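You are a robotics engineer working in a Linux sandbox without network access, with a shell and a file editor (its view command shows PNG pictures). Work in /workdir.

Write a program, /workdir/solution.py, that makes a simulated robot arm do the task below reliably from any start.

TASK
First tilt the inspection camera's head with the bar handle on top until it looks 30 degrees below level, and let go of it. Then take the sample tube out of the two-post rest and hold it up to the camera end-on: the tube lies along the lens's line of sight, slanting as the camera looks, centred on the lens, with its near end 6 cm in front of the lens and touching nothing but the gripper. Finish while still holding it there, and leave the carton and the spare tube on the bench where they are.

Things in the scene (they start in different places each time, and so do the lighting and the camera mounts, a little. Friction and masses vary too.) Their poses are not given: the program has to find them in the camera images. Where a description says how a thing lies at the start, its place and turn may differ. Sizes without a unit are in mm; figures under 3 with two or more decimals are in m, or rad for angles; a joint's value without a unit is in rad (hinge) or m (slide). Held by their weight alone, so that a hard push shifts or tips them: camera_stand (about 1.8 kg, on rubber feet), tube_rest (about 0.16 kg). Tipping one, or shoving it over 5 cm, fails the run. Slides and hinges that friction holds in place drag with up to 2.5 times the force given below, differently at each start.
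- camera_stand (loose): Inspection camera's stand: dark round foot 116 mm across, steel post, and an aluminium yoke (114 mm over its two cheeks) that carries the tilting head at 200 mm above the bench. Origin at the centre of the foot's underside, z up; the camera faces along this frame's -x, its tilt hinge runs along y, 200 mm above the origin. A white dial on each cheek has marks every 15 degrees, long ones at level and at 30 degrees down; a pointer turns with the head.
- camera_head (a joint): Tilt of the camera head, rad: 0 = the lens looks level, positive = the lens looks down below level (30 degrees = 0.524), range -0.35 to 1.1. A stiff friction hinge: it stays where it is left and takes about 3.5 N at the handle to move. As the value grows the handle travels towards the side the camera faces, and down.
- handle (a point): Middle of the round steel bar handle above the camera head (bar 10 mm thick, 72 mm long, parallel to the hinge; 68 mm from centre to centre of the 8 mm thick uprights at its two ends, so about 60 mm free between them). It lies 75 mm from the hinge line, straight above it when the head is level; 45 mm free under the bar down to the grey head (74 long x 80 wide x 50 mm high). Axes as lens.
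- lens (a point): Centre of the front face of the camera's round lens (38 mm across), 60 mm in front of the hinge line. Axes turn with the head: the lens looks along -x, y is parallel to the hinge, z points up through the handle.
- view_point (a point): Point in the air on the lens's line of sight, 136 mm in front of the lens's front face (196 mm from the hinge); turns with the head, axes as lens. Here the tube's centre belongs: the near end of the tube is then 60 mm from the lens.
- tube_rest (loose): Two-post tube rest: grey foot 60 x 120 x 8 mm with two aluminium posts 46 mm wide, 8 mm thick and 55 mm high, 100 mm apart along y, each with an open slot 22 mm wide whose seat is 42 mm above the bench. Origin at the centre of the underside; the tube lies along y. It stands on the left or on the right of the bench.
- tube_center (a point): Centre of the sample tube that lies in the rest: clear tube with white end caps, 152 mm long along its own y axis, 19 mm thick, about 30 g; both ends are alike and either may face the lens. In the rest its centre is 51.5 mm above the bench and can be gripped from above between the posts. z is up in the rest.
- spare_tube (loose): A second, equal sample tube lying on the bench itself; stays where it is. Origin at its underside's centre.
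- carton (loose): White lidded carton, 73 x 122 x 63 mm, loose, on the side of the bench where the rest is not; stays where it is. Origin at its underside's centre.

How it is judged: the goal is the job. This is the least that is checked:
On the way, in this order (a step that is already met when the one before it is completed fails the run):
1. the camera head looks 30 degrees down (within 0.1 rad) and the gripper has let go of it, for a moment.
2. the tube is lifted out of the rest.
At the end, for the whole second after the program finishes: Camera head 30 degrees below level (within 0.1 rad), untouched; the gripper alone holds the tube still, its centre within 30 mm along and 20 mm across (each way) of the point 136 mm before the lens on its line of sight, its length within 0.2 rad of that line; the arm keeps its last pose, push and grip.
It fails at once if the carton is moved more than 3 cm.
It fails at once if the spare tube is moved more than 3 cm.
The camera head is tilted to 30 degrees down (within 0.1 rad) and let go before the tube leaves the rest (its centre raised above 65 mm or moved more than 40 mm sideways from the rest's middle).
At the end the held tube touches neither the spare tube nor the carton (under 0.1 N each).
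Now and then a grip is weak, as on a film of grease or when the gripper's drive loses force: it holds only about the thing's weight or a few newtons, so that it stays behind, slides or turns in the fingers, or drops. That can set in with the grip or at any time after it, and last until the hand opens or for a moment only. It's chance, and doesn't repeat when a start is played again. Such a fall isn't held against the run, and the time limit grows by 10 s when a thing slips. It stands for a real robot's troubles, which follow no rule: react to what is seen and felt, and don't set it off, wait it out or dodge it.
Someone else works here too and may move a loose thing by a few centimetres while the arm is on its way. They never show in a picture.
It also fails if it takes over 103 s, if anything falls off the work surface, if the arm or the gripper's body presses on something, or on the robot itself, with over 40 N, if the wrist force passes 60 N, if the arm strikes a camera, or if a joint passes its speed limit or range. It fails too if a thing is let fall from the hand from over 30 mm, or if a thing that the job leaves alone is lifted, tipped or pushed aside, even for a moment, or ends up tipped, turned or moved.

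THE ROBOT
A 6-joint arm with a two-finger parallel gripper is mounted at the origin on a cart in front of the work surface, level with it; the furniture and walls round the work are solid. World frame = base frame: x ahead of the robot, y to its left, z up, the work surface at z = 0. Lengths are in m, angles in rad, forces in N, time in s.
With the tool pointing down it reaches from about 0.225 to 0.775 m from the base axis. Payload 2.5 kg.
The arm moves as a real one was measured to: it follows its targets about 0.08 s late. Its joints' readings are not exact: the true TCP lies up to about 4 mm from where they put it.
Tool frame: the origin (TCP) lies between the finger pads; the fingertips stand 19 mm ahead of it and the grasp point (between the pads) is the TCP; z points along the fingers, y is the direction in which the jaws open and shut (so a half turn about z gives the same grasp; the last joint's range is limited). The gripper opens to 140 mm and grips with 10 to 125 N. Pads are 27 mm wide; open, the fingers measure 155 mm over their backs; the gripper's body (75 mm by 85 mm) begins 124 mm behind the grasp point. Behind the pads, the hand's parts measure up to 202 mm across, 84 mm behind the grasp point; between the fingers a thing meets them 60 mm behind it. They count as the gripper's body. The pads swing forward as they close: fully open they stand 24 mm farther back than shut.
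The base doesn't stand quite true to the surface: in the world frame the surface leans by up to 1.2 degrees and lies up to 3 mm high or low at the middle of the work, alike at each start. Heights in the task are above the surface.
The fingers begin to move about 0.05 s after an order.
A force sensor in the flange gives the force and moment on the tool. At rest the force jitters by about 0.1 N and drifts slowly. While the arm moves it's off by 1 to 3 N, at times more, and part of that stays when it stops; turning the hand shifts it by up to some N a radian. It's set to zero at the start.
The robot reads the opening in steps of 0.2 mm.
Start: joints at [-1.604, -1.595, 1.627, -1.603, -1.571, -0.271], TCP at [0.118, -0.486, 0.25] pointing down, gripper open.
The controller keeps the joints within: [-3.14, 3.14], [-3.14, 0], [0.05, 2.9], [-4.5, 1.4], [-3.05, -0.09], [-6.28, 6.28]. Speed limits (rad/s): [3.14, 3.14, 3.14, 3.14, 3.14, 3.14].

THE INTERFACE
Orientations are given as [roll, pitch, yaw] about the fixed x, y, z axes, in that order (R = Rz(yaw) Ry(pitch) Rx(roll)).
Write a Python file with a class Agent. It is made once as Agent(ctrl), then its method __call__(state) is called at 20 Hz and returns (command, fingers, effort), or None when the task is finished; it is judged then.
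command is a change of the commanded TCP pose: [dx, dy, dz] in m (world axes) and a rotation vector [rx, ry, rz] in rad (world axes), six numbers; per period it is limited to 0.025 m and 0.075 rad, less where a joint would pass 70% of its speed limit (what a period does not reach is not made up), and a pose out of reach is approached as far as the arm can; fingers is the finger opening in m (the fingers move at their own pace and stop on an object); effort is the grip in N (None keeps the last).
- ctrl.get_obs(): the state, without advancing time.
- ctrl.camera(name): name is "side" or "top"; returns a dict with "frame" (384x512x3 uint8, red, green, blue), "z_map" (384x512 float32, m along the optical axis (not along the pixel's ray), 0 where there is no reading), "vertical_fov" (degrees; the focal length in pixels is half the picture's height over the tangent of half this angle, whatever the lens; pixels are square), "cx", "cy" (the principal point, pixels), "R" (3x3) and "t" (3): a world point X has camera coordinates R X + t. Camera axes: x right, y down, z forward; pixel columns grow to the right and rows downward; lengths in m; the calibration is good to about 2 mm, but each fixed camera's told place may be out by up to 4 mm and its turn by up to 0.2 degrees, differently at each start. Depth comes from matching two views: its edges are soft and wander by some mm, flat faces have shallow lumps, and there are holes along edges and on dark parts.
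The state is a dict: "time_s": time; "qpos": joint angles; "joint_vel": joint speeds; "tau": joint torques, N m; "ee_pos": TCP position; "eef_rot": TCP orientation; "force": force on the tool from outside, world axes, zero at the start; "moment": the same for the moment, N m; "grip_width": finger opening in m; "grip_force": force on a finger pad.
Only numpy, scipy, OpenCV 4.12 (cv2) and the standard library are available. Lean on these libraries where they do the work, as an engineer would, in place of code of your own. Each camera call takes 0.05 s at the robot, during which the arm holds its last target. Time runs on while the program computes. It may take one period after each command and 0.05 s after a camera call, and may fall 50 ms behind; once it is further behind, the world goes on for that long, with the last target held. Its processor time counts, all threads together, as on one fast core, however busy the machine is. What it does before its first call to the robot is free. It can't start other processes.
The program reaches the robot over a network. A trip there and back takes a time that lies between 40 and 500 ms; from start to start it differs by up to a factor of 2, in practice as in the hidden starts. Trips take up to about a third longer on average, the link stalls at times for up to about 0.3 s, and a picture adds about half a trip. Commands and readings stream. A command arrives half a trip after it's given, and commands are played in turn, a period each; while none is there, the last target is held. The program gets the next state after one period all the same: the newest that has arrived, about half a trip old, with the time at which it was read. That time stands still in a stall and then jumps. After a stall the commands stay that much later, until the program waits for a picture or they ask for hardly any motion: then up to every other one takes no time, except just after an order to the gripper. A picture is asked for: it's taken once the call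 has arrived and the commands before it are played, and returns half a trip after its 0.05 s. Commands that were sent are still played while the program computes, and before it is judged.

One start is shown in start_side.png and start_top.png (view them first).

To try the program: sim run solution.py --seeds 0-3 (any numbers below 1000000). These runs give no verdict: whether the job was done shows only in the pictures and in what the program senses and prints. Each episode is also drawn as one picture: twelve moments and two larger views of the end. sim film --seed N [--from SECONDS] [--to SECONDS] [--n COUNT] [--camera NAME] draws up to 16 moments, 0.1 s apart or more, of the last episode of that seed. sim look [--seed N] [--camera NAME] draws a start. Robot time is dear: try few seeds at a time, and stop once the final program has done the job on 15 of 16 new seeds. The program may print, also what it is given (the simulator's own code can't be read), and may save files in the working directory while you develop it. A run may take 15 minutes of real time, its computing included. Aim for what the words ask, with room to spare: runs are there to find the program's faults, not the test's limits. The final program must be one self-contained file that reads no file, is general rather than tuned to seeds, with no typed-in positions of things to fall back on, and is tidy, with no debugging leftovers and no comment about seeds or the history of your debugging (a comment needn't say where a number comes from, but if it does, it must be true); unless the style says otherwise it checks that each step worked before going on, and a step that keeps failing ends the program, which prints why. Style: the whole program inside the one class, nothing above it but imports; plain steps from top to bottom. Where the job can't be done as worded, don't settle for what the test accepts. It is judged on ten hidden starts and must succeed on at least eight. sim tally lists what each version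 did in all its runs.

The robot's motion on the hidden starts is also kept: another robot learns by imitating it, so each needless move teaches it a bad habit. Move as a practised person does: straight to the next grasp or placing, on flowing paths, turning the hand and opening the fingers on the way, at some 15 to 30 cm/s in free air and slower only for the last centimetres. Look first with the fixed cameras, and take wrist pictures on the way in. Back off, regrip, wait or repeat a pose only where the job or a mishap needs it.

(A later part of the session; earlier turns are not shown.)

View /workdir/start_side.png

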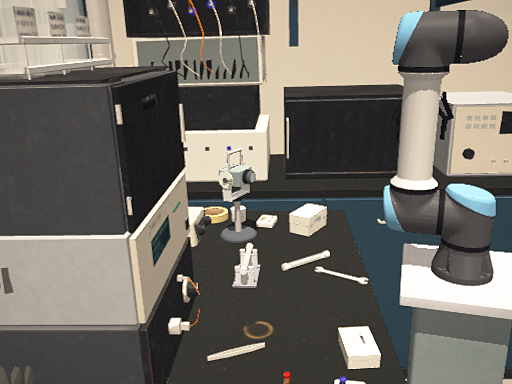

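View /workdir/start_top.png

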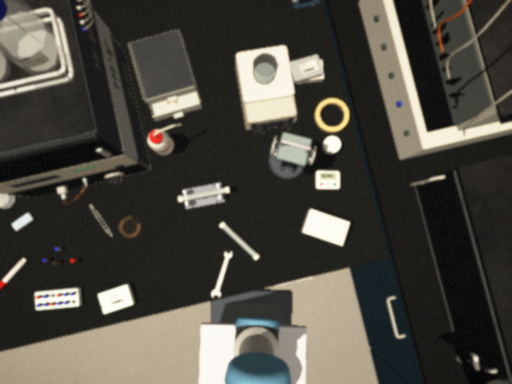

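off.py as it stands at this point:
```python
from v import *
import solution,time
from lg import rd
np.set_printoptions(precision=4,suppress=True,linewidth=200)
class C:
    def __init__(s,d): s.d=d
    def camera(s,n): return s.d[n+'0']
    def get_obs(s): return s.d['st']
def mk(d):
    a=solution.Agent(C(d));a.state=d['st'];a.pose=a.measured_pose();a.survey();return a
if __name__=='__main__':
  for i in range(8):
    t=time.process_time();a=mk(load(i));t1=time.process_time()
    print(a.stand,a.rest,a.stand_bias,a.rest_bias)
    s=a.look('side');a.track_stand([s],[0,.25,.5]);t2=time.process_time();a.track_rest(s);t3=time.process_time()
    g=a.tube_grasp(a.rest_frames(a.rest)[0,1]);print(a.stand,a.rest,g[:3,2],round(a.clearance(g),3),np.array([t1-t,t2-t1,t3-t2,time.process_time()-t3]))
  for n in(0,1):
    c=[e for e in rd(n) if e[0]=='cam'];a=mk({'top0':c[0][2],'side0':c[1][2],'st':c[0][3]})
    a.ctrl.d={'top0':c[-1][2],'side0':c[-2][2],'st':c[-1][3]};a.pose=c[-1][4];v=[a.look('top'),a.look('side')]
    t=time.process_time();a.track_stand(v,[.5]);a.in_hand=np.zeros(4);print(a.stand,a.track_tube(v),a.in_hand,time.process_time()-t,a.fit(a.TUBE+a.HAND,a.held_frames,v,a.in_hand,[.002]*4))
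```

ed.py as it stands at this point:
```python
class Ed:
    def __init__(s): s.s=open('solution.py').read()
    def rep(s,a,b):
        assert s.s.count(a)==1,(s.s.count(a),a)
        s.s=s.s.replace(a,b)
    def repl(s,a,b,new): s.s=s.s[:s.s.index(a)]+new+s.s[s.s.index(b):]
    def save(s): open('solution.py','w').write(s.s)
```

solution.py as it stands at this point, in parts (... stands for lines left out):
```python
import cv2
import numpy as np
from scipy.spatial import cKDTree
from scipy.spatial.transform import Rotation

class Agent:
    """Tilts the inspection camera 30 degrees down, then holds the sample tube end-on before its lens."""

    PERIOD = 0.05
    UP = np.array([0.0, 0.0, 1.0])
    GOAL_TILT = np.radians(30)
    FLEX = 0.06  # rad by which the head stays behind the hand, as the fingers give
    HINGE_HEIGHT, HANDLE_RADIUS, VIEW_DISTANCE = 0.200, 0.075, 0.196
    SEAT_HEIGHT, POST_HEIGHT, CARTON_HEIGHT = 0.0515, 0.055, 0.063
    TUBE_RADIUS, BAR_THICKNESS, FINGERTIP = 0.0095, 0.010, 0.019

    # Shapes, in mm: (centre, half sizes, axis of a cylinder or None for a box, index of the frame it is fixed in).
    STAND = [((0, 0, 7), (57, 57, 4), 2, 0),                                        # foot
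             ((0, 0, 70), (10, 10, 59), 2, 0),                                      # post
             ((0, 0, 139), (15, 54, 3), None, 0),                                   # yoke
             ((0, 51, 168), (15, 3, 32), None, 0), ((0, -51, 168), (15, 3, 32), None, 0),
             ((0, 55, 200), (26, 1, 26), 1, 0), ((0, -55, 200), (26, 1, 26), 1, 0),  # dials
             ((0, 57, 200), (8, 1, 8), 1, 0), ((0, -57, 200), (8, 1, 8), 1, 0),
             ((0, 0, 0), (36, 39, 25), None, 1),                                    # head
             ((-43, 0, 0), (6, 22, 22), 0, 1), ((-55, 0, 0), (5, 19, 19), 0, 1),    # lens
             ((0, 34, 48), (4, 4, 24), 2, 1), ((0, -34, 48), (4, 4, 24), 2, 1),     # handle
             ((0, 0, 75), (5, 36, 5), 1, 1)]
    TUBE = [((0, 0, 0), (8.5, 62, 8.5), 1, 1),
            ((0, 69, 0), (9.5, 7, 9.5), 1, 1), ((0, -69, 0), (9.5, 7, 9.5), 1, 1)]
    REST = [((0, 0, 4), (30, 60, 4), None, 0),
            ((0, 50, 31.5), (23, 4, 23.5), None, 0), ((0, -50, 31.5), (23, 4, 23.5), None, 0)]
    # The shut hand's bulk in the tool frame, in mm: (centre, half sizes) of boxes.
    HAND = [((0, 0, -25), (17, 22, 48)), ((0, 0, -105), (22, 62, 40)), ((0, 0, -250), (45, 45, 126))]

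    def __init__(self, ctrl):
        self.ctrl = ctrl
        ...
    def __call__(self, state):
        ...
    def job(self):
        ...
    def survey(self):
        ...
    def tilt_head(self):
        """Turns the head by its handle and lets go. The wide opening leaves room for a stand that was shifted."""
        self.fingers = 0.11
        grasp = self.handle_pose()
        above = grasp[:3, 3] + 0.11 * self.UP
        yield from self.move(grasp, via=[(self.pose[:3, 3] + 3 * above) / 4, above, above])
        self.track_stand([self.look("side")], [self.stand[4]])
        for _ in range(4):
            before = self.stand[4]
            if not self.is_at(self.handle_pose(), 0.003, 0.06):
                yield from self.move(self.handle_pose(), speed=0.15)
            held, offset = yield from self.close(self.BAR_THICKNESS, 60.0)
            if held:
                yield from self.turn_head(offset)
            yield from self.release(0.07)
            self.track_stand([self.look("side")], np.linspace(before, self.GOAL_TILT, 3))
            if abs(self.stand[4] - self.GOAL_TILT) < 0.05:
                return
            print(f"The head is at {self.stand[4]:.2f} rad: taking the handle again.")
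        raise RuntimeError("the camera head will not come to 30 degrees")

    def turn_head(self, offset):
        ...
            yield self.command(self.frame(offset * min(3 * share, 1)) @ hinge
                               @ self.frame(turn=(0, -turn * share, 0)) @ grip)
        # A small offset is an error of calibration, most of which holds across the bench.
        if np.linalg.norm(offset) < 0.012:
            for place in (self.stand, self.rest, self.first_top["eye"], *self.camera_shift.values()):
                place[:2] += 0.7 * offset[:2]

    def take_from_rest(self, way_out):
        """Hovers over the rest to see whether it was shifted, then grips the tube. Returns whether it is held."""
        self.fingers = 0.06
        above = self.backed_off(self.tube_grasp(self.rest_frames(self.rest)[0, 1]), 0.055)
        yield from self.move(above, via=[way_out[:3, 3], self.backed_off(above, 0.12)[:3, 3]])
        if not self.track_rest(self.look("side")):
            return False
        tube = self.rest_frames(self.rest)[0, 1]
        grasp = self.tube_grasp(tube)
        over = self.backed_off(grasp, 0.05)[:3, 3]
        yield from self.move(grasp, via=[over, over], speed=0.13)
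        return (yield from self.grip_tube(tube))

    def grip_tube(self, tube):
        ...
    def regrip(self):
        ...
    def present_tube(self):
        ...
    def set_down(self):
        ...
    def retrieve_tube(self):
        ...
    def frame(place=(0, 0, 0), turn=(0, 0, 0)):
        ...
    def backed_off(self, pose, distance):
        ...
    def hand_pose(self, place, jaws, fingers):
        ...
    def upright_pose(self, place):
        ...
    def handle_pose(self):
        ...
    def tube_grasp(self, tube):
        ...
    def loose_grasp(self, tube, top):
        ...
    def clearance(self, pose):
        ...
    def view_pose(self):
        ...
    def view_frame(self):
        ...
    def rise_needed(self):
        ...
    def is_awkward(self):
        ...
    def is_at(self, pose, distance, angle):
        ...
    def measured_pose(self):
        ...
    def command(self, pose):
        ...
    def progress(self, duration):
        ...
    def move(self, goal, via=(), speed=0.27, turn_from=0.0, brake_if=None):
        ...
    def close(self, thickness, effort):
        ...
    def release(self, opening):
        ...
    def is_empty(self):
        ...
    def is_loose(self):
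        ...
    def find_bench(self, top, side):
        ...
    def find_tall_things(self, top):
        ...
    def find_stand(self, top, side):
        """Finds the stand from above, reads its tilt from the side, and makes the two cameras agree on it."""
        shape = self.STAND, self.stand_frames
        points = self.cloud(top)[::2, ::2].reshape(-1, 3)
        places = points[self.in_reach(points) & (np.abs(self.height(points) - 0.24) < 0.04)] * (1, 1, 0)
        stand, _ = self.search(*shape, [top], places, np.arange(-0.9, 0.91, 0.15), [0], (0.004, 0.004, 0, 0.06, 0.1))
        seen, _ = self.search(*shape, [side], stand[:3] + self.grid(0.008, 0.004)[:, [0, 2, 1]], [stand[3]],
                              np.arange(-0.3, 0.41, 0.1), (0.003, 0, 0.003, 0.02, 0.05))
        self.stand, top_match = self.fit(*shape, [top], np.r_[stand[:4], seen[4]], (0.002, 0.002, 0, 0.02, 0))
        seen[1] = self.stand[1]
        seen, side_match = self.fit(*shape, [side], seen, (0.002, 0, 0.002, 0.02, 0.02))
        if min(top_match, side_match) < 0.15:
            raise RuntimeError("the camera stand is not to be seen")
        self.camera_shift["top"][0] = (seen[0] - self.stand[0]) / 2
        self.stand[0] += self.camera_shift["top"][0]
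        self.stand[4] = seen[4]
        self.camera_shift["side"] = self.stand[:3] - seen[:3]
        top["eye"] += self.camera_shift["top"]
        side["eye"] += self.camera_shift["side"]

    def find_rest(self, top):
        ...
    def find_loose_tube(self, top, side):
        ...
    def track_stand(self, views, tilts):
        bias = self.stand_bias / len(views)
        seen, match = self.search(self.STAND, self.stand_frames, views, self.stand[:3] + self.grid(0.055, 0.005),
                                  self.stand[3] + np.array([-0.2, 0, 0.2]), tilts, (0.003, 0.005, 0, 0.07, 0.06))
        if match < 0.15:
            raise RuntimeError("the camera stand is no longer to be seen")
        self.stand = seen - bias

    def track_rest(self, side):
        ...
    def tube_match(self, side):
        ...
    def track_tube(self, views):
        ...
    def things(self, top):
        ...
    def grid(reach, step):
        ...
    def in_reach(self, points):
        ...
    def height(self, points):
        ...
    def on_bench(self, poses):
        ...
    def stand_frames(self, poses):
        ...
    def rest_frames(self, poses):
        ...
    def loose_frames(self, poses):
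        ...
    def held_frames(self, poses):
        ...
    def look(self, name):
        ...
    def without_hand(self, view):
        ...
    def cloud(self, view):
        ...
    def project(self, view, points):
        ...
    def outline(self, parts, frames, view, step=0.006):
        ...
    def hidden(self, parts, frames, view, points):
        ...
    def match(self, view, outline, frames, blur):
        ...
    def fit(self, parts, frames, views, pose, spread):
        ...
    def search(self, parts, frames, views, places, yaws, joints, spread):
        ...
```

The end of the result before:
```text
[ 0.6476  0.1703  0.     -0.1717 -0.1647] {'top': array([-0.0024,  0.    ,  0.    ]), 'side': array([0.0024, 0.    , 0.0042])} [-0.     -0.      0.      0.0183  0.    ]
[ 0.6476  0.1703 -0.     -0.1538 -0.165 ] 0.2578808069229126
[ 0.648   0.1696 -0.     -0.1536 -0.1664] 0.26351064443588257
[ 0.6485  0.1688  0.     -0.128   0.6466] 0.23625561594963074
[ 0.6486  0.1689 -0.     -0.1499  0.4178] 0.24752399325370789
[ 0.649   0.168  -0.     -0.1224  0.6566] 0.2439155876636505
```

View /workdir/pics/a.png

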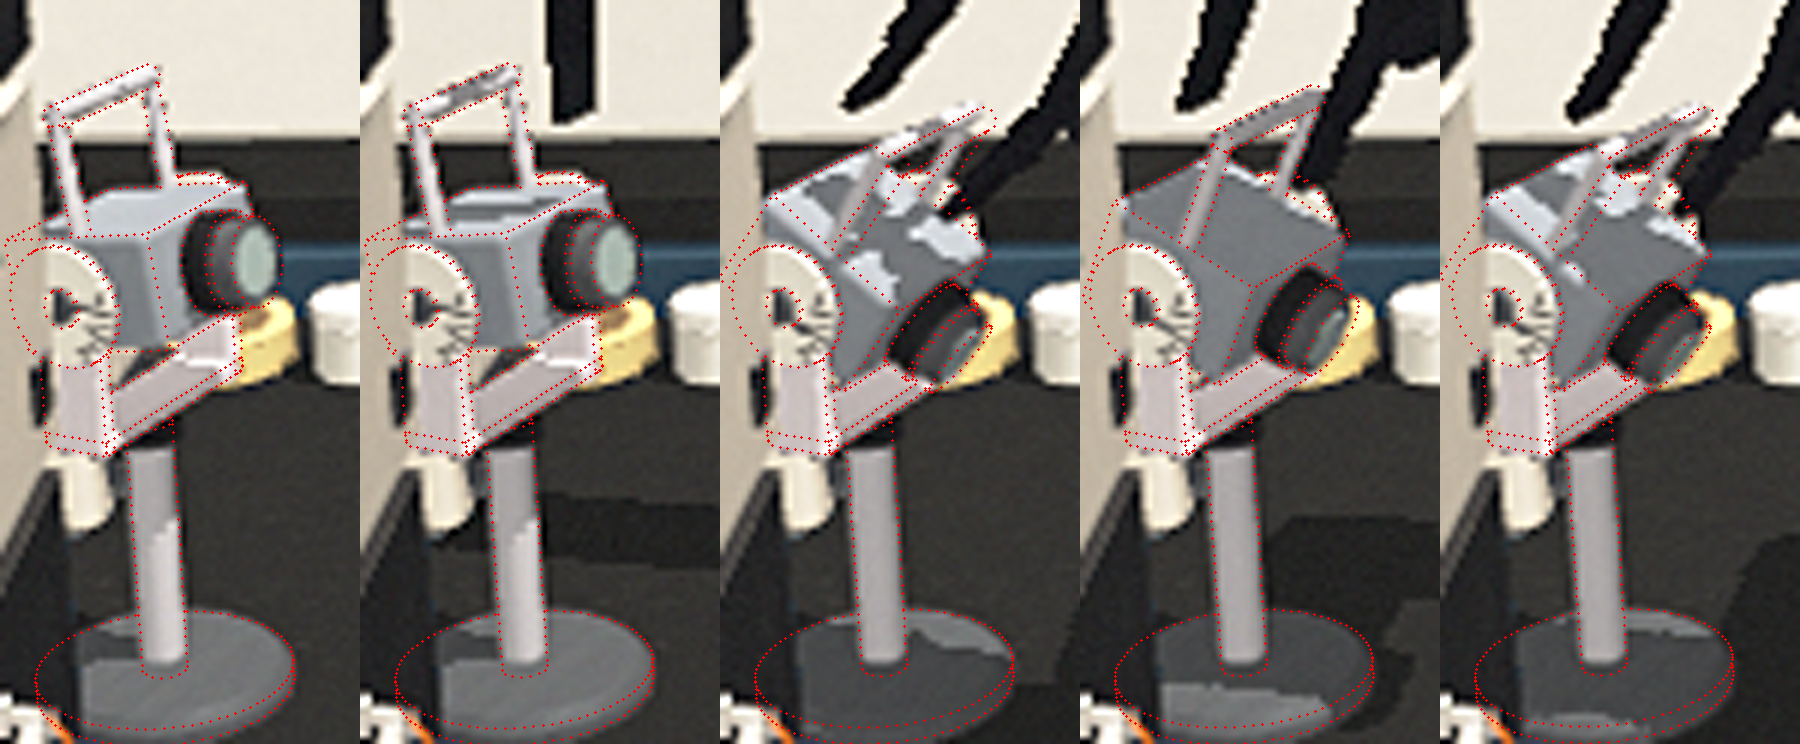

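```bash
cd /workdir; cat > off7.py <<'E'
from off import *
def go(n,idx):
  L=rd(n);c=[e for e in L if e[0]=='cam'];a=mk({'top0':c[0][2],'side0':c[1][2],'st':c[0][3]});R=[]
  def at(e): a.ctrl.d={e[1]+'0':e[2],'st':e[3]};a.pose=e[4];return a.look(e[1])
  for k in idx:
    e=c[k];v=at(e);p,m=a.search(a.STAND,a.stand_frames,[v],a.stand[:3]+a.grid(.03,.005),[a.stand[3]],np.arange(-.2,.8,.1),(.003,.005,0,.07,.06))
    F=a.stand_frames(p)[0];sl,w=a.outline(a.STAND,F,v,.003);q=sl[:,4:];T=p[4]+np.arange(-.15,.15,.005);P=np.tile(p,(len(T),1));P[:,4]=T;o=[]
    for msk in(q[:,2]>.03,(q[:,3]>0)&(q[:,0]<-.0365),(q[:,3]>0)&(q[:,0]>-.0365)&(q[:,2]<.03)):
        o.append(T[a.match(v,(sl,(w.reshape(-1,4)*msk[:,None]).ravel()),a.stand_frames(P),0).argmax()])
    hand=np.linalg.inv(F[0])@e[4]
    print(n,k,'all %.3f'%p[4],'handle,lens,box',np.array(o),'hand angle %.3f r %.4f'%(np.arctan2(-hand[0,3],hand[2,3]-.2),np.hypot(hand[0,3],hand[2,3]-.2)),p[:4])
    u,vv=a.project(v,F[1,:3,3]).astype(int);R.append(cv2.resize(e[2]['frame'][vv-36:vv+20,u-22:u+28,::-1],None,fx=9,fy=9,interpolation=cv2.INTER_LANCZOS4))
  return R
cv2.imwrite('pics/a.png',np.hstack(go(21,range(2,7))[1:]))
for n in(8,9,10,12,14,15,16,17,20): go(n,(2,3))
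E
python3 off7.py
```

View /workdir/pics/a.png

```text
21 2 all -0.166 handle,lens,box [-0.1764 -0.1614 -0.2114] hand angle -0.158 r 0.0749 [ 0.648   0.1696 -0.     -0.1544]
21 3 all 0.646 handle,lens,box [0.6661 0.5661 0.6411] hand angle 0.628 r 0.0769 [ 0.6485  0.1688  0.     -0.1287]
21 4 all 0.419 handle,lens,box [0.4145 0.4345 0.5295] hand angle 0.443 r 0.0769 [ 0.6487  0.1687 -0.     -0.15  ]
21 5 all 0.657 handle,lens,box [0.6719 0.6069 0.6369] hand angle 0.650 r 0.0777 [ 0.6491  0.1678 -0.     -0.1204]
21 6 all 0.407 handle,lens,box [0.4019 0.4169 0.5219] hand angle 0.441 r 0.0761 [ 0.6488  0.1689  0.     -0.1397]
8 2 all 0.066 handle,lens,box [0.0664 0.0514 0.1014] hand angle 0.063 r 0.0750 [ 0.6219  0.0405  0.     -0.226 ]
8 3 all 0.497 handle,lens,box [0.6366 0.4866 0.4916] hand angle 0.620 r 0.0777 [ 0.6216  0.0412 -0.     -0.2366]
9 2 all 0.057 handle,lens,box [0.0617 0.0467 0.0867] hand angle 0.056 r 0.0750 [ 0.6098 -0.0374  0.     -0.2203]
9 3 all 0.539 handle,lens,box [0.524 0.519 0.559] hand angle 0.573 r 0.0758 [ 0.6108 -0.0389  0.     -0.2222]
10 2 all -0.144 handle,lens,box [-0.1388 -0.1538 -0.1588] hand angle -0.136 r 0.0750 [ 0.6424  0.0083  0.     -0.1104]
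10 3 all 0.505 handle,lens,box [0.5154 0.5054 0.5054] hand angle 0.567 r 0.0748 [ 0.6424  0.0094  0.     -0.0958]
12 2 all 0.210 handle,lens,box [0.2149 0.1799 0.2249] hand angle 0.210 r 0.0750 [ 0.6196  0.0095  0.     -0.0643]
12 3 all 0.535 handle,lens,box [0.5453 0.5203 0.5503] hand angle 0.614 r 0.0763 [ 0.6201  0.0079  0.     -0.0678]
14 2 all -0.063 handle,lens,box [-0.0732 -0.0982 -0.0282] hand angle -0.065 r 0.0751 [ 0.6381  0.0834  0.     -0.1512]
14 3 all 0.523 handle,lens,box [0.5183 0.5183 0.5383] hand angle 0.613 r 0.0772 [ 0.6386  0.082  -0.     -0.1512]
15 2 all 0.083 handle,lens,box [0.0835 0.0885 0.1035] hand angle 0.073 r 0.0750 [0.6191 0.0256 0.     0.1816]
15 3 all 0.519 handle,lens,box [0.5287 0.4937 0.4987] hand angle 0.684 r 0.0807 [ 0.6199  0.0244 -0.      0.1847]
16 2 all 0.144 handle,lens,box [0.139 0.164 0.159] hand angle 0.143 r 0.0750 [ 0.6462  0.085  -0.      0.1735]
16 3 all 0.541 handle,lens,box [0.5457 0.5207 0.5057] hand angle 0.586 r 0.0756 [ 0.647   0.0842 -0.      0.1748]
17 2 all -0.009 handle,lens,box [-0.0091 -0.0241 -0.0141] hand angle 0.007 r 0.0750 [ 0.6092  0.0247  0.     -0.2063]
17 3 all 0.546 handle,lens,box [0.5364 0.5414 0.5764] hand angle 0.638 r 0.0775 [ 0.61    0.0238  0.     -0.199 ]
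20 2 all -0.098 handle,lens,box [-0.1031 -0.1381 -0.0831] hand angle -0.103 r 0.0750 [ 0.6019  0.0701 -0.     -0.2815]
20 3 all 0.505 handle,lens,box [0.4999 0.5049 0.5249] hand angle 0.595 r 0.0760 [ 0.6026  0.0703  0.     -0.285 ]
```

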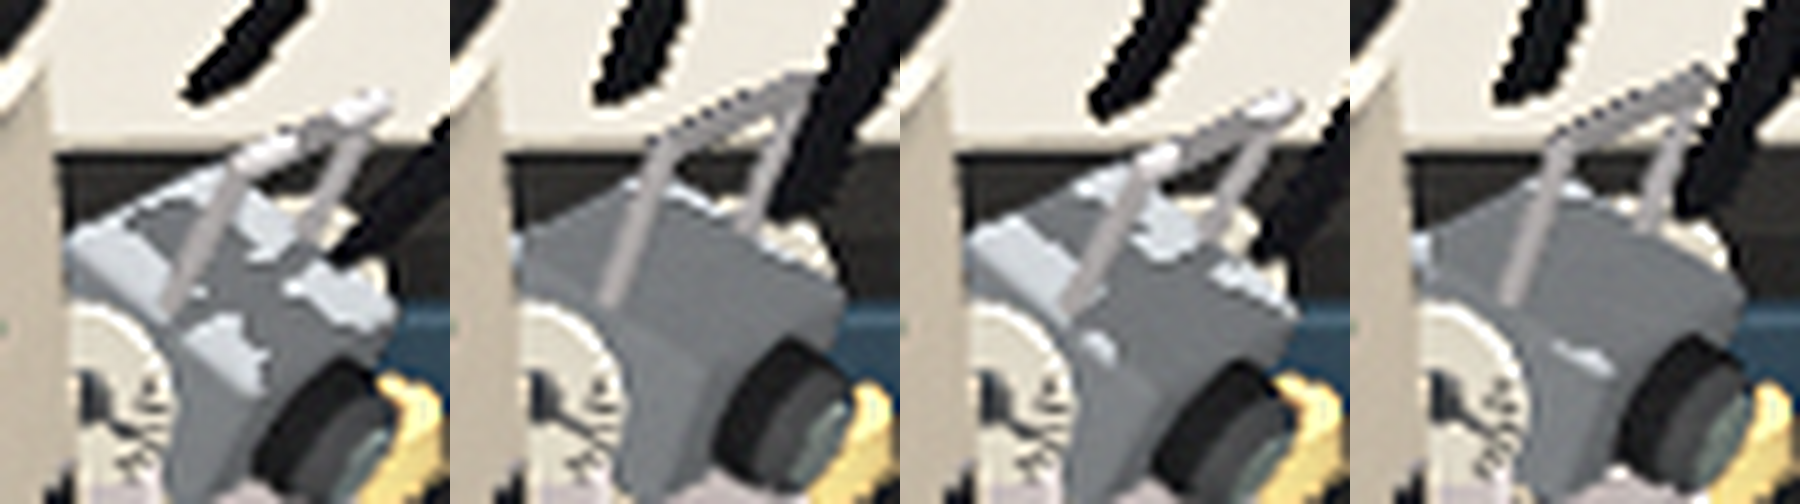

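```bash
cd /workdir; cat > off8.py <<'E'
from off import *
S0=list(solution.Agent.STAND)
def go(n,idx,occ=0):
  L=rd(n);c=[e for e in L if e[0]=='cam'];a=mk({'top0':c[0][2],'side0':c[1][2],'st':c[0][3]});o=[a.stand[4]];M=[];X=[]
  def at(e):
    im=dict(e[2])
    if occ:
        f=im['frame'].copy();u=int(a.project(a.v0,np.r_[a.stand[:2],.2])[0])-11;f[:,occ:u+occ]=f[:,:u].copy();im['frame']=f
    a.ctrl.d={e[1]+'0':im,'st':e[3]};a.pose=e[4];return a.look(e[1])
  a.v0=a.look('side')
  for k in idx:
    v=at(c[k]);p,m=a.search(a.STAND,a.stand_frames,[v],a.stand[:3]+a.grid(.055,.005),[a.stand[3]],[a.stand[4]] if k==2 else np.linspace(a.stand[4],.524,3),(.003,.005,0,.07,.06));o.append(p[4]);M.append(m);X.append(p[[0,1,3]])
  return np.array(o).round(3),round(min(M),3),np.ptp(X,axis=0).round(3)
for w in(1,3,5):
  solution.Agent.STAND=S0+S0[10:12]*(w-1);print('weight',w)
  for occ in(0,8,14):print(occ,*go(21,range(2,7),occ))
  for n in(0,1,8,9,10,11,12,14,15,16,17,20): print(n,*go(n,(2,3,-2 if n<2 else -1)))
E
python3 off8.py
```

```text
weight 1
0 [-0.165 -0.166  0.646  0.42   0.656  0.406] 0.236 [0.001 0.002 0.028]
8 [-0.165 -0.17   0.65   0.403  0.661  0.404] 0.192 [0.003 0.006 0.053]
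14 [-0.165 -0.178  0.644  0.428  0.658  0.427] 0.157 [0.003 0.005 0.062]
0 [0.125 0.121 0.448 0.449] 0.266 [0.    0.001 0.005]
1 [0.012 0.009 0.456 0.461] 0.289 [0.    0.    0.007]
8 [0.064 0.065 0.497 0.523] 0.29 [0.018 0.011 0.011]
9 [0.054 0.056 0.538 0.532] 0.225 [0.001 0.001 0.005]
10 [-0.139 -0.144  0.504  0.497] 0.241 [0.    0.001 0.013]
11 [-0.14  -0.125  0.482  0.472] 0.21 [0.    0.001 0.014]
12 [0.212 0.21  0.536 0.536] 0.251 [0.001 0.002 0.005]
14 [-0.05  -0.064  0.523  0.508] 0.226 [0.001 0.003 0.001]
15 [0.077 0.084 0.524 0.504] 0.195 [0.019 0.014 0.013]
16 [0.141 0.143 0.54  0.542] 0.237 [0.009 0.012 0.008]
17 [ 0.005 -0.009  0.546  0.556] 0.194 [0.001 0.001 0.007]
20 [-0.098 -0.098  0.504  0.517] 0.259 [0.001 0.    0.005]
weight 3
0 [-0.166 -0.159  0.554  0.428  0.595  0.418] 0.253 [0.001 0.001 0.016]
8 [-0.166 -0.163  0.558  0.422  0.595  0.412] 0.219 [0.001 0.002 0.013]
14 [-0.166 -0.153  0.531  0.454  0.65   0.441] 0.189 [0.003 0.005 0.071]
0 [0.116 0.117 0.45  0.452] 0.278 [0.    0.001 0.006]
1 [-0.006 -0.007  0.456  0.448] 0.298 [0.    0.001 0.01 ]
8 [0.059 0.06  0.5   0.525] 0.286 [0.018 0.012 0.012]
9 [0.051 0.053 0.54  0.526] 0.228 [0.001 0.002 0.001]
10 [-0.139 -0.142  0.504  0.5  ] 0.243 [0.    0.001 0.011]
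11 [-0.142 -0.129  0.484  0.472] 0.222 [0.    0.    0.017]
12 [0.206 0.206 0.536 0.537] 0.253 [0.    0.001 0.002]
14 [-0.047 -0.052  0.529  0.508] 0.233 [0.002 0.003 0.007]
15 [0.077 0.084 0.51  0.481] 0.196 [0.019 0.015 0.008]
16 [0.157 0.16  0.54  0.537] 0.226 [0.009 0.012 0.019]
17 [-0.002 -0.011  0.542  0.553] 0.191 [0.001 0.001 0.007]
20 [-0.103 -0.104  0.511  0.519] 0.244 [0.001 0.    0.005]
weight 5
0 [-0.157 -0.155  0.562  0.435  0.601  0.425] 0.267 [0.001 0.002 0.016]
8 [-0.157 -0.149  0.565  0.429  0.601  0.427] 0.239 [0.001 0.002 0.016]
14 [-0.157 -0.138  0.575  0.435  0.646  0.452] 0.218 [0.002 0.004 0.05 ]
0 [0.116 0.116 0.452 0.454] 0.286 [0.    0.001 0.009]
1 [-0.039 -0.036  0.454  0.448] 0.303 [0.    0.    0.009]
8 [0.059 0.062 0.505 0.52 ] 0.282 [0.017 0.011 0.015]
9 [0.052 0.052 0.542 0.534] 0.231 [0.001 0.002 0.004]
10 [-0.14  -0.141  0.505  0.504] 0.245 [0.    0.001 0.011]
11 [-0.141 -0.13   0.488  0.473] 0.231 [0.    0.001 0.016]
12 [0.207 0.205 0.539 0.539] 0.253 [0.    0.001 0.005]
14 [-0.047 -0.041  0.536  0.535] 0.238 [0.001 0.003 0.014]
15 [0.08  0.085 0.512 0.481] 0.196 [0.019 0.015 0.008]
16 [0.162 0.169 0.541 0.537] 0.218 [0.009 0.013 0.028]
17 [-0.012 -0.012  0.542  0.551] 0.19 [0.001 0.001 0.007]
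20 [-0.105 -0.102  0.514  0.519] 0.235 [0.001 0.    0.007]
```

```bash
cd /workdir; python3 - <<'E'
from ed import *
e=Ed()
e.rep('''             ((-43, 0, 0), (6, 22, 22), 0, 1), ((-55, 0, 0), (5, 19, 19), 0, 1),    # lens
''','')
e.rep('''             ((0, 0, 75), (5, 36, 5), 1, 1)]
''','''             ((0, 0, 75), (5, 36, 5), 1, 1)]
    # The black lens counts three times: it shows the tilt in any light, whereas the thin handle glints.
    STAND += 3 * [((-43, 0, 0), (6, 22, 22), 0, 1), ((-55, 0, 0), (5, 19, 19), 0, 1)]
''')
e.rep("FLEX = 0.06  # rad by which the head stays behind","FLEX = 0.05  # rad by which the head usually stays behind")
e.repl('''        for _ in range(4):
            before = self.stand[4]''',"    def take_from_rest",'''        flex, gain = self.FLEX, 1.0
        for attempt in range(5):
            before, direction = self.stand[4], np.sign(self.GOAL_TILT - self.stand[4])
            if not self.is_at(self.handle_pose(), 0.003, 0.06):
                yield from self.move(self.handle_pose(), speed=0.15)
            held, offset = yield from self.close(self.BAR_THICKNESS, 60.0)
            if held:
                yield from self.turn_head(gain * (self.GOAL_TILT - before) + direction * flex, offset)
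            if held and attempt == 0:
                self.recalibrate(offset)
            yield from self.release(0.07)
            self.track_stand([self.look("side")], np.linspace(before, self.GOAL_TILT, 3))
            short = direction * (self.GOAL_TILT - self.stand[4])
            if abs(short) < 0.055:
                return
            print(f"The head is at {self.stand[4]:.2f} rad: taking the handle again.")
            # A near miss tells how much this hinge makes the fingers give; it is made up with care.
            flex, gain = (np.clip(flex + 0.7 * short, 0, 0.1), 0.7) if abs(short) < 0.15 else (self.FLEX, 1.0)
        raise RuntimeError("the camera head will not come to 30 degrees")

    def turn_head(self, turn, offset):
        """Carries the handle round the hinge. `offset` is how far from the hand's middle the bar was felt."""
        hinge = self.stand_frames(self.stand)[0, 1]
        grip = np.linalg.inv(hinge) @ self.pose
        for share in self.progress(0.5 + abs(turn) / 0.55):
            yield self.command(self.frame(offset * min(3 * share, 1)) @ hinge
                               @ self.frame(turn=(0, -turn * share, 0)) @ grip)

    def recalibrate(self, offset):
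        """A small offset between the bar as seen and as felt is an error that mostly holds across the bench."""
        if np.linalg.norm(offset) < 0.012:
            for place in (self.stand, self.rest, self.first_top["eye"], *self.camera_shift.values()):
                place[:2] += 0.7 * offset[:2]

''')
e.rep("if min(top_match, side_match) < 0.15:","if min(top_match, side_match) < 0.11:")
e.rep('''        if match < 0.15:
            raise RuntimeError("the camera stand is no''','''        if match < 0.11:
            raise RuntimeError("the camera stand is no''')
e.save()
E
awk 'length>120{print NR": "length}' solution.py; python3 off.py 2>&1 | head -16 | awk 'NR%2'; python3 - <<'E'
from off import *
for n in(8,9,10,11,12,13,15,16,17,18,19,20):
    c=[e for e in rd(n) if e[0]=='cam'];a=mk({'top0':c[0][2],'side0':c[1][2],'st':c[0][3]})
    def at(e): a.ctrl.d={e[1]+'0':e[2],'st':e[3]};a.pose=e[4];return a.look(e[1])
    v=[at(e) for e in c[-2:]];a.track_stand(v,[.52]);print(n,a.stand,round(a.fit(a.STAND,a.stand_frames,v,a.stand,[.001,.001,0,.01,.01])[1],3))
E
cat solution.py wrap.txt > dbg.py; cat >> dbg.py <<'E'
B2 = Agent
class Agent(B2):
    first = True
    def turn_head(s, turn, offset):
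        if s.first: turn += (0.11, -0.09)[s.n % 2]
        s.first = False
        yield from super().turn_head(turn, offset)
    def job(s):
        s.pose = s.measured_pose(); s.survey()
        yield from s.tilt_head()
E
sim run dbg.py --seeds 204-205 | grep -v drawn; sim run solution.py --seeds 204-204
```

```text
[ 0.6405 -0.0531 -0.     -0.2799  0.1201] [ 0.5382  0.3161  0.      0.2176 -0.0065] [ 0.0001 -0.0003  0.      0.0114  0.    ] [ 0.0017 -0.0038 -0.     -0.005   0.    ]
[ 0.6217  0.0397 -0.     -0.2638  0.0588] [ 0.5005 -0.1537 -0.     -0.1517  0.002 ] [-0.0001  0.0002 -0.      0.0413 -0.    ] [-0.0001 -0.004  -0.     -0.0129  0.    ]
[ 0.6577 -0.0484  0.      0.0575 -0.139 ] [0.4467 0.3288 0.     0.0086 0.008 ] [-0.      0.0001 -0.     -0.0017 -0.    ] [-0.0011  0.0042  0.     -0.0037  0.    ]
[ 0.6318  0.0883 -0.      0.288   0.0006] [ 0.473  -0.2172 -0.     -0.048   0.0002] [ 0.0001 -0.      0.      0.0023  0.    ] [ 0.0018 -0.0047  0.     -0.0102 -0.    ]
[ 0.6091 -0.0371 -0.     -0.2532  0.0555] [ 0.4474  0.2952  0.      0.8149 -0.0016] [ 0.0001 -0.0003  0.      0.0358  0.    ] [ 0.0002 -0.0032  0.      0.0016 -0.    ]
[ 0.6192  0.0092  0.     -0.0655  0.209 ] [ 0.3887 -0.288   0.      0.4452  0.0029] [-0.      0.0001  0.      0.006  -0.    ] [-0.0013 -0.0024  0.      0.0064 -0.    ]
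[ 0.6388  0.0825 -0.     -0.1665 -0.0438] [ 0.4527 -0.1539 -0.      0.6398  0.0008] [ 0.0001 -0.0002  0.      0.0359  0.    ] [-0.0002 -0.0085  0.      0.0115  0.    ]
[ 0.6426  0.0094  0.     -0.1197 -0.1424] [ 0.5389  0.1968 -0.     -0.4032  0.0051] [ 0.0001 -0.0003  0.      0.0185  0.    ] [ 0.0008 -0.0002 -0.     -0.0015 -0.    ]
8 [ 0.6383  0.0309  0.     -0.2562  0.5083] 0.246
9 [ 0.6098 -0.0369  0.     -0.2506  0.527 ] 0.236
10 [ 0.6424  0.0093  0.     -0.1146  0.494 ] 0.221
11 [ 0.6454 -0.0268  0.      0.0763  0.4739] 0.227
12 [ 0.6193  0.0094  0.     -0.0665  0.5271] 0.189
13 [ 0.6423  0.0096  0.     -0.1114  0.5054] 0.221
15 [ 0.6003  0.0148 -0.      0.1797  0.4767] 0.213
16 [0.6553 0.0977 0.     0.154  0.5237] 0.223
17 [ 0.6095  0.0242 -0.     -0.2174  0.5469] 0.193
18 [0.6554 0.0978 0.     0.1536 0.5225] 0.222
19 [ 0.6385  0.0819  0.     -0.1695  0.5258] 0.236
20 [ 0.6026  0.07    0.     -0.294   0.5077] 0.244
seed 204: ran (15.68 s, 0.93 s of it while the program computed)
  peaks (forces smoothed over 0.04 s; joint_speed as a share of its limit): {'wrist_N': 4.93, 'joint_speed': 0.43}
  printed:
    log 22
    t=5.9 stand [ 0.0006 -0.0009  0.      0.002   0.0065] [ 0.648  0.169  0.    -0.164 -0.16 ]
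    t=7.6 close True [-0.0028  0.0005  0.    ] 0.006670000000000001 59
    t=10.3 stand [ 0.0002 -0.      0.     -0.0025  0.818 ] [ 0.647  0.17   0.    -0.167  0.658]
    The head is at 0.66 rad: taking the handle again.
    t=12.7 close True [-0.0012  0.0002 -0.001 ] 0.006670000000000001 59
    t=14.1 stand [ 0.0003 -0.0005 -0.      0.0049 -0.087 ] [ 0.647  0.169  0.    -0.162  0.571]
seed 205: ran (17.23 s, 0.97 s of it while the program computed)
  peaks (forces smoothed over 0.04 s; joint_speed as a share of its limit): {'wrist_N': 6.36, 'joint_speed': 0.26}
  printed:
    log 23
    t=6.5 stand [ 0.0005 -0.0008 -0.      0.0064 -0.0024] [ 0.619 -0.014 -0.    -0.182 -0.02 ]
    t=8.4 close True [-0.002   0.0004  0.    ] 0.00644 59
    t=11.0 stand [0.0006 0.0002 0.     0.0194 0.4494] [ 0.618 -0.013 -0.    -0.162  0.429]
    The head is at 0.43 rad: taking the handle again.
    t=13.4 close True [-0.0021  0.0003 -0.001 ] 0.00644 59
    t=15.5 stand [ 0.0003 -0.0012  0.      0.0128  0.1244] [ 0.618 -0.014 -0.    -0.149  0.553]
2 run
seed 204: ran (24.27 s, 1.22 s of it while the program computed)
  peaks (forces smoothed over 0.04 s; joint_speed as a share of its limit): {'wrist_N': 4.96, 'joint_speed': 0.38}
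  printed:
    The grip is weak: gripping again.
    Done: the lens looks 30.3 degrees down, and the tube is 13 mm from its place before it.
    Its low end is held 17 mm high, to clear what stands below.
seed 204 drawn, picture: /workdir/pics/film_58_204.png
1 run
```

View /workdir/pics/film_58_204.png

```bash
cd /workdir; sim run solution.py --seeds 300-307 | grep -v drawn
```

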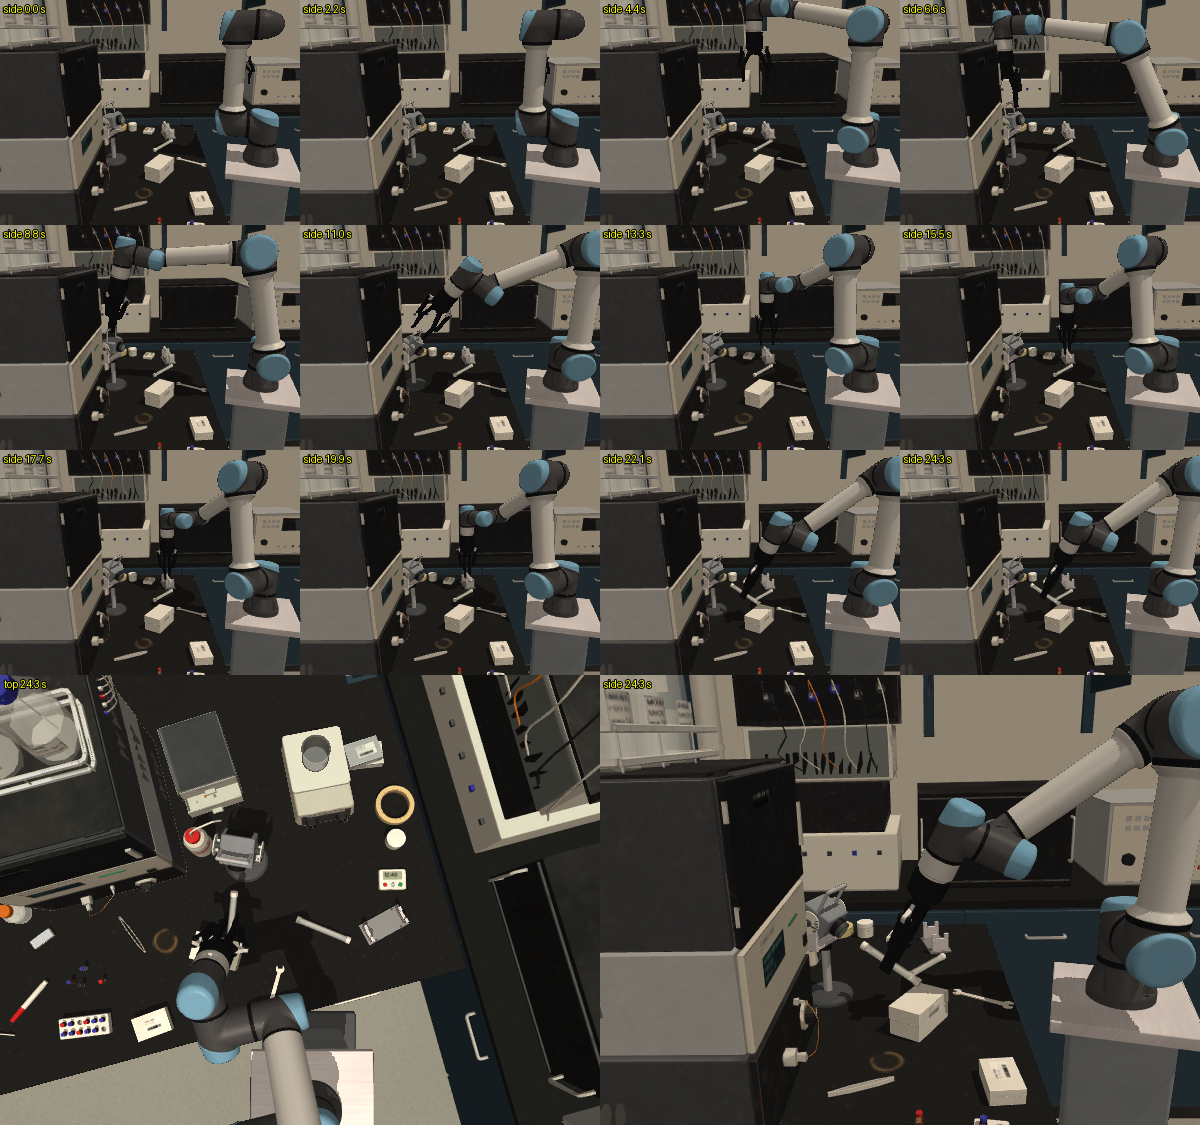

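```text
seed 300: ran (21.92 s, 1.66 s of it while the program computed)
  peaks (forces smoothed over 0.04 s; joint_speed as a share of its limit): {'wrist_N': 4.63, 'joint_speed': 0.39}; upsets: ['camera_stand was moved 15 mm at 11.8 s']
  printed:
    Done: the lens looks 29.5 degrees down, and the tube is 1 mm from its place before it.
seed 301: ran (26.46 s, 1.46 s of it while the program computed)
  peaks (forces smoothed over 0.04 s; joint_speed as a share of its limit): {'wrist_N': 5.88, 'joint_speed': 0.44}; upsets: ['camera_stand was moved 23 mm at 13.6 s']
  printed:
    The grip is weak: gripping again.
    The tube has shifted in the fingers: gripping harder.
    Done: the lens looks 28.5 degrees down, and the tube is 2 mm from its place before it.
seed 302: ran (20.66 s, 1.18 s of it while the program computed)
  peaks (forces smoothed over 0.04 s; joint_speed as a share of its limit): {'wrist_N': 6.39, 'joint_speed': 0.3}; upsets: ['camera_stand was moved 35 mm at 5.5 s']
  printed:
    Done: the lens looks 28.8 degrees down, and the tube is 5 mm from its place before it.
seed 303: ran (20.4 s, 1.32 s of it while the program computed)
  peaks (forces smoothed over 0.04 s; joint_speed as a share of its limit): {'wrist_N': 6.2, 'joint_speed': 0.28}
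  printed:
    Done: the lens looks 28.7 degrees down, and the tube is 5 mm from its place before it.
seed 304: ran (22.96 s, 1.43 s of it while the program computed)
  peaks (forces smoothed over 0.04 s; joint_speed as a share of its limit): {'wrist_N': 6.66, 'joint_speed': 0.28}
  printed:
    The tube has shifted in the fingers: gripping harder.
    Done: the lens looks 27.9 degrees down, and the tube is 1 mm from its place before it.
seed 305: ran (21.62 s, 1.34 s of it while the program computed)
  peaks (forces smoothed over 0.04 s; joint_speed as a share of its limit): {'wrist_N': 6.45, 'joint_speed': 0.33}; upsets: ['camera_stand was moved 32 mm at 5.8 s']
  printed:
    Done: the lens looks 28.5 degrees down, and the tube is 7 mm from its place before it.
seed 306: ran (20.26 s, 0.98 s of it while the program computed)
  peaks (forces smoothed over 0.04 s; joint_speed as a share of its limit): {'wrist_N': 4.95, 'joint_speed': 0.35}; upsets: ['camera_stand was moved 31 mm at 4.8 s']
  printed:
    Done: the lens looks 29.5 degrees down, and the tube is 3 mm from its place before it.
seed 307: ran (22.47 s, 0.92 s of it while the program computed)
  peaks (forces smoothed over 0.04 s; joint_speed as a share of its limit): {'wrist_N': 5.51, 'joint_speed': 0.36}
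  printed:
    Done: the lens looks 30.2 degrees down, and the tube is 6 mm from its place before it.
8 run
```

```bash
cd /workdir; sim run solution.py --seeds 308-315 | grep -v drawn; python3 - <<'E'
import cv2,glob,numpy as np
T=[]
for s in range(300,316):
    im=cv2.imread(sorted(glob.glob(f'pics/film_*_{s}.png'))[-1])
    t=np.hstack([im[820:1030,170:420],im[820:1030,800:1020]]);cv2.putText(t,str(s),(3,15),0,.5,(0,255,255));T.append(t)
cv2.imwrite('pics/a.png',cv2.convertScaleAbs(np.vstack([np.hstack(T[k:k+4]) for k in range(0,16,4)]),alpha=1.35))
E
sim tally | tail -5
```

View /workdir/pics/a.png

```text
seed 308: ran (20.48 s, 1.22 s of it while the program computed)
  peaks (forces smoothed over 0.04 s; joint_speed as a share of its limit): {'wrist_N': 8.63, 'joint_speed': 0.4}; upsets: ['camera_stand was moved 21 mm at 5.1 s']
  printed:
    Done: the lens looks 29.2 degrees down, and the tube is 7 mm from its place before it.
seed 309: ran (26.42 s, 1.08 s of it while the program computed)
  peaks (forces smoothed over 0.04 s; joint_speed as a share of its limit): {'wrist_N': 6.18, 'joint_speed': 0.31}
  printed:
    The grip is weak: gripping again.
    Done: the lens looks 29.1 degrees down, and the tube is 3 mm from its place before it.
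seed 310: ran (21.02 s, 1.18 s of it while the program computed)
  peaks (forces smoothed over 0.04 s; joint_speed as a share of its limit): {'wrist_N': 4.52, 'joint_speed': 0.27}
  printed:
    Done: the lens looks 29.9 degrees down, and the tube is 5 mm from its place before it.
seed 311: ran (21.24 s, 0.94 s of it while the program computed)
  peaks (forces smoothed over 0.04 s; joint_speed as a share of its limit): {'wrist_N': 5.85, 'joint_speed': 0.34}
  printed:
    Done: the lens looks 28.4 degrees down, and the tube is 4 mm from its place before it.
seed 312: ran (38.67 s, 2.37 s of it while the program computed)
  peaks (forces smoothed over 0.04 s; joint_speed as a share of its limit): {'wrist_N': 6.75, 'joint_speed': 0.48}; upsets: ['camera_stand was moved 31 mm at 32.8 s']
  printed:
    The tube does not sit well in the fingers: setting it down.
    Done: the lens looks 31.0 degrees down, and the tube is 1 mm from its place before it.
seed 313: ran (20.33 s, 1.18 s of it while the program computed)
  peaks (forces smoothed over 0.04 s; joint_speed as a share of its limit): {'wrist_N': 6.26, 'joint_speed': 0.3}; upsets: ['camera_stand was moved 16 mm at 5.4 s']
  printed:
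    Done: the lens looks 30.3 degrees down, and the tube is 8 mm from its place before it.
seed 314: ran (24.78 s, 1.45 s of it while the program computed)
  peaks (forces smoothed over 0.04 s; joint_speed as a share of its limit): {'wrist_N': 5.44, 'joint_speed': 0.47}; upsets: ['camera_stand was moved 18 mm at 19.0 s']
  printed:
    Done: the lens looks 29.6 degrees down, and the tube is 1 mm from its place before it.
seed 315: ran (20.89 s, 1.23 s of it while the program computed)
  peaks (forces smoothed over 0.04 s; joint_speed as a share of its limit): {'wrist_N': 6.46, 'joint_speed': 0.33}
  printed:
    Done: the lens looks 29.2 degrees down, and the tube is 6 mm from its place before it.
8 run
version 9, solution.py: 16 runs, on seeds 100-115; peak wrist force 8 N, highest fall 0 mm, largest shift of a thing to be left alone 0 mm
version 10, solution.py: 9 runs, on seeds 104,200-207; peak wrist force 8 N, highest fall 0 mm, largest shift of a thing to be left alone 0 mm
version 11, dbg.py: 1 runs, on seeds 204; peak wrist force 6 N, highest fall 0 mm, largest shift of a thing to be left alone 0 mm
version 12, dbg.py: 2 runs, on seeds 204-205; peak wrist force 6 N, highest fall 0 mm, largest shift of a thing to be left alone 0 mm
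version 13, solution.py as it stands: 17 runs, on seeds 204,300-315; peak wrist force 9 N, highest fall 12 mm, largest shift of a thing to be left alone 0 mm
```

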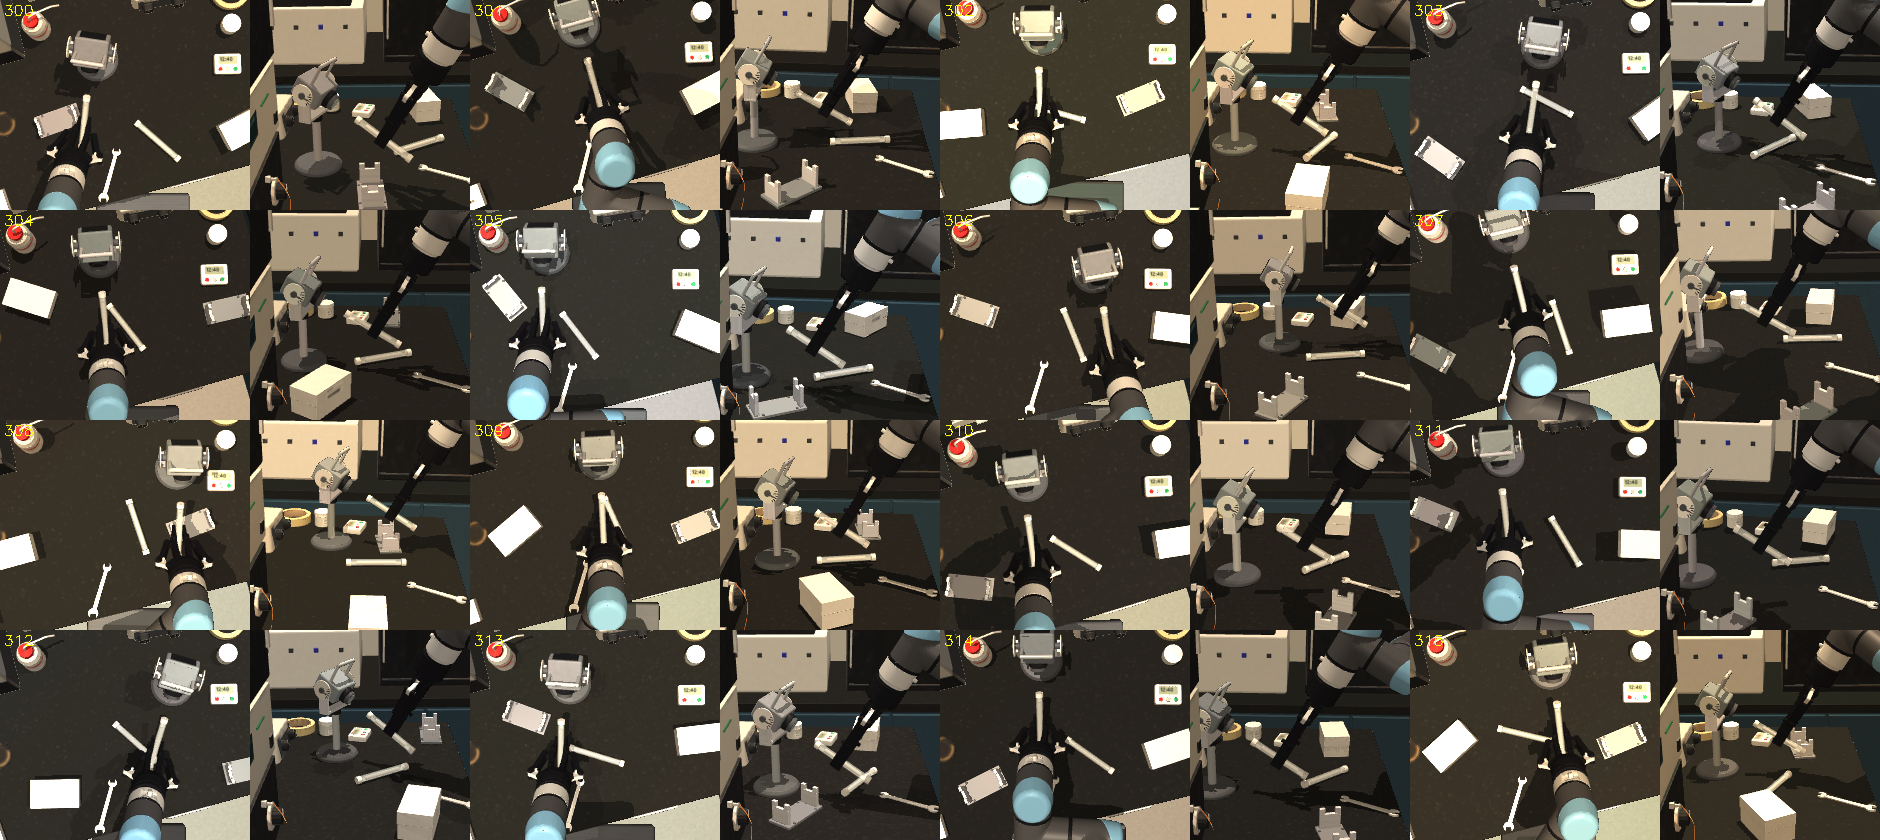

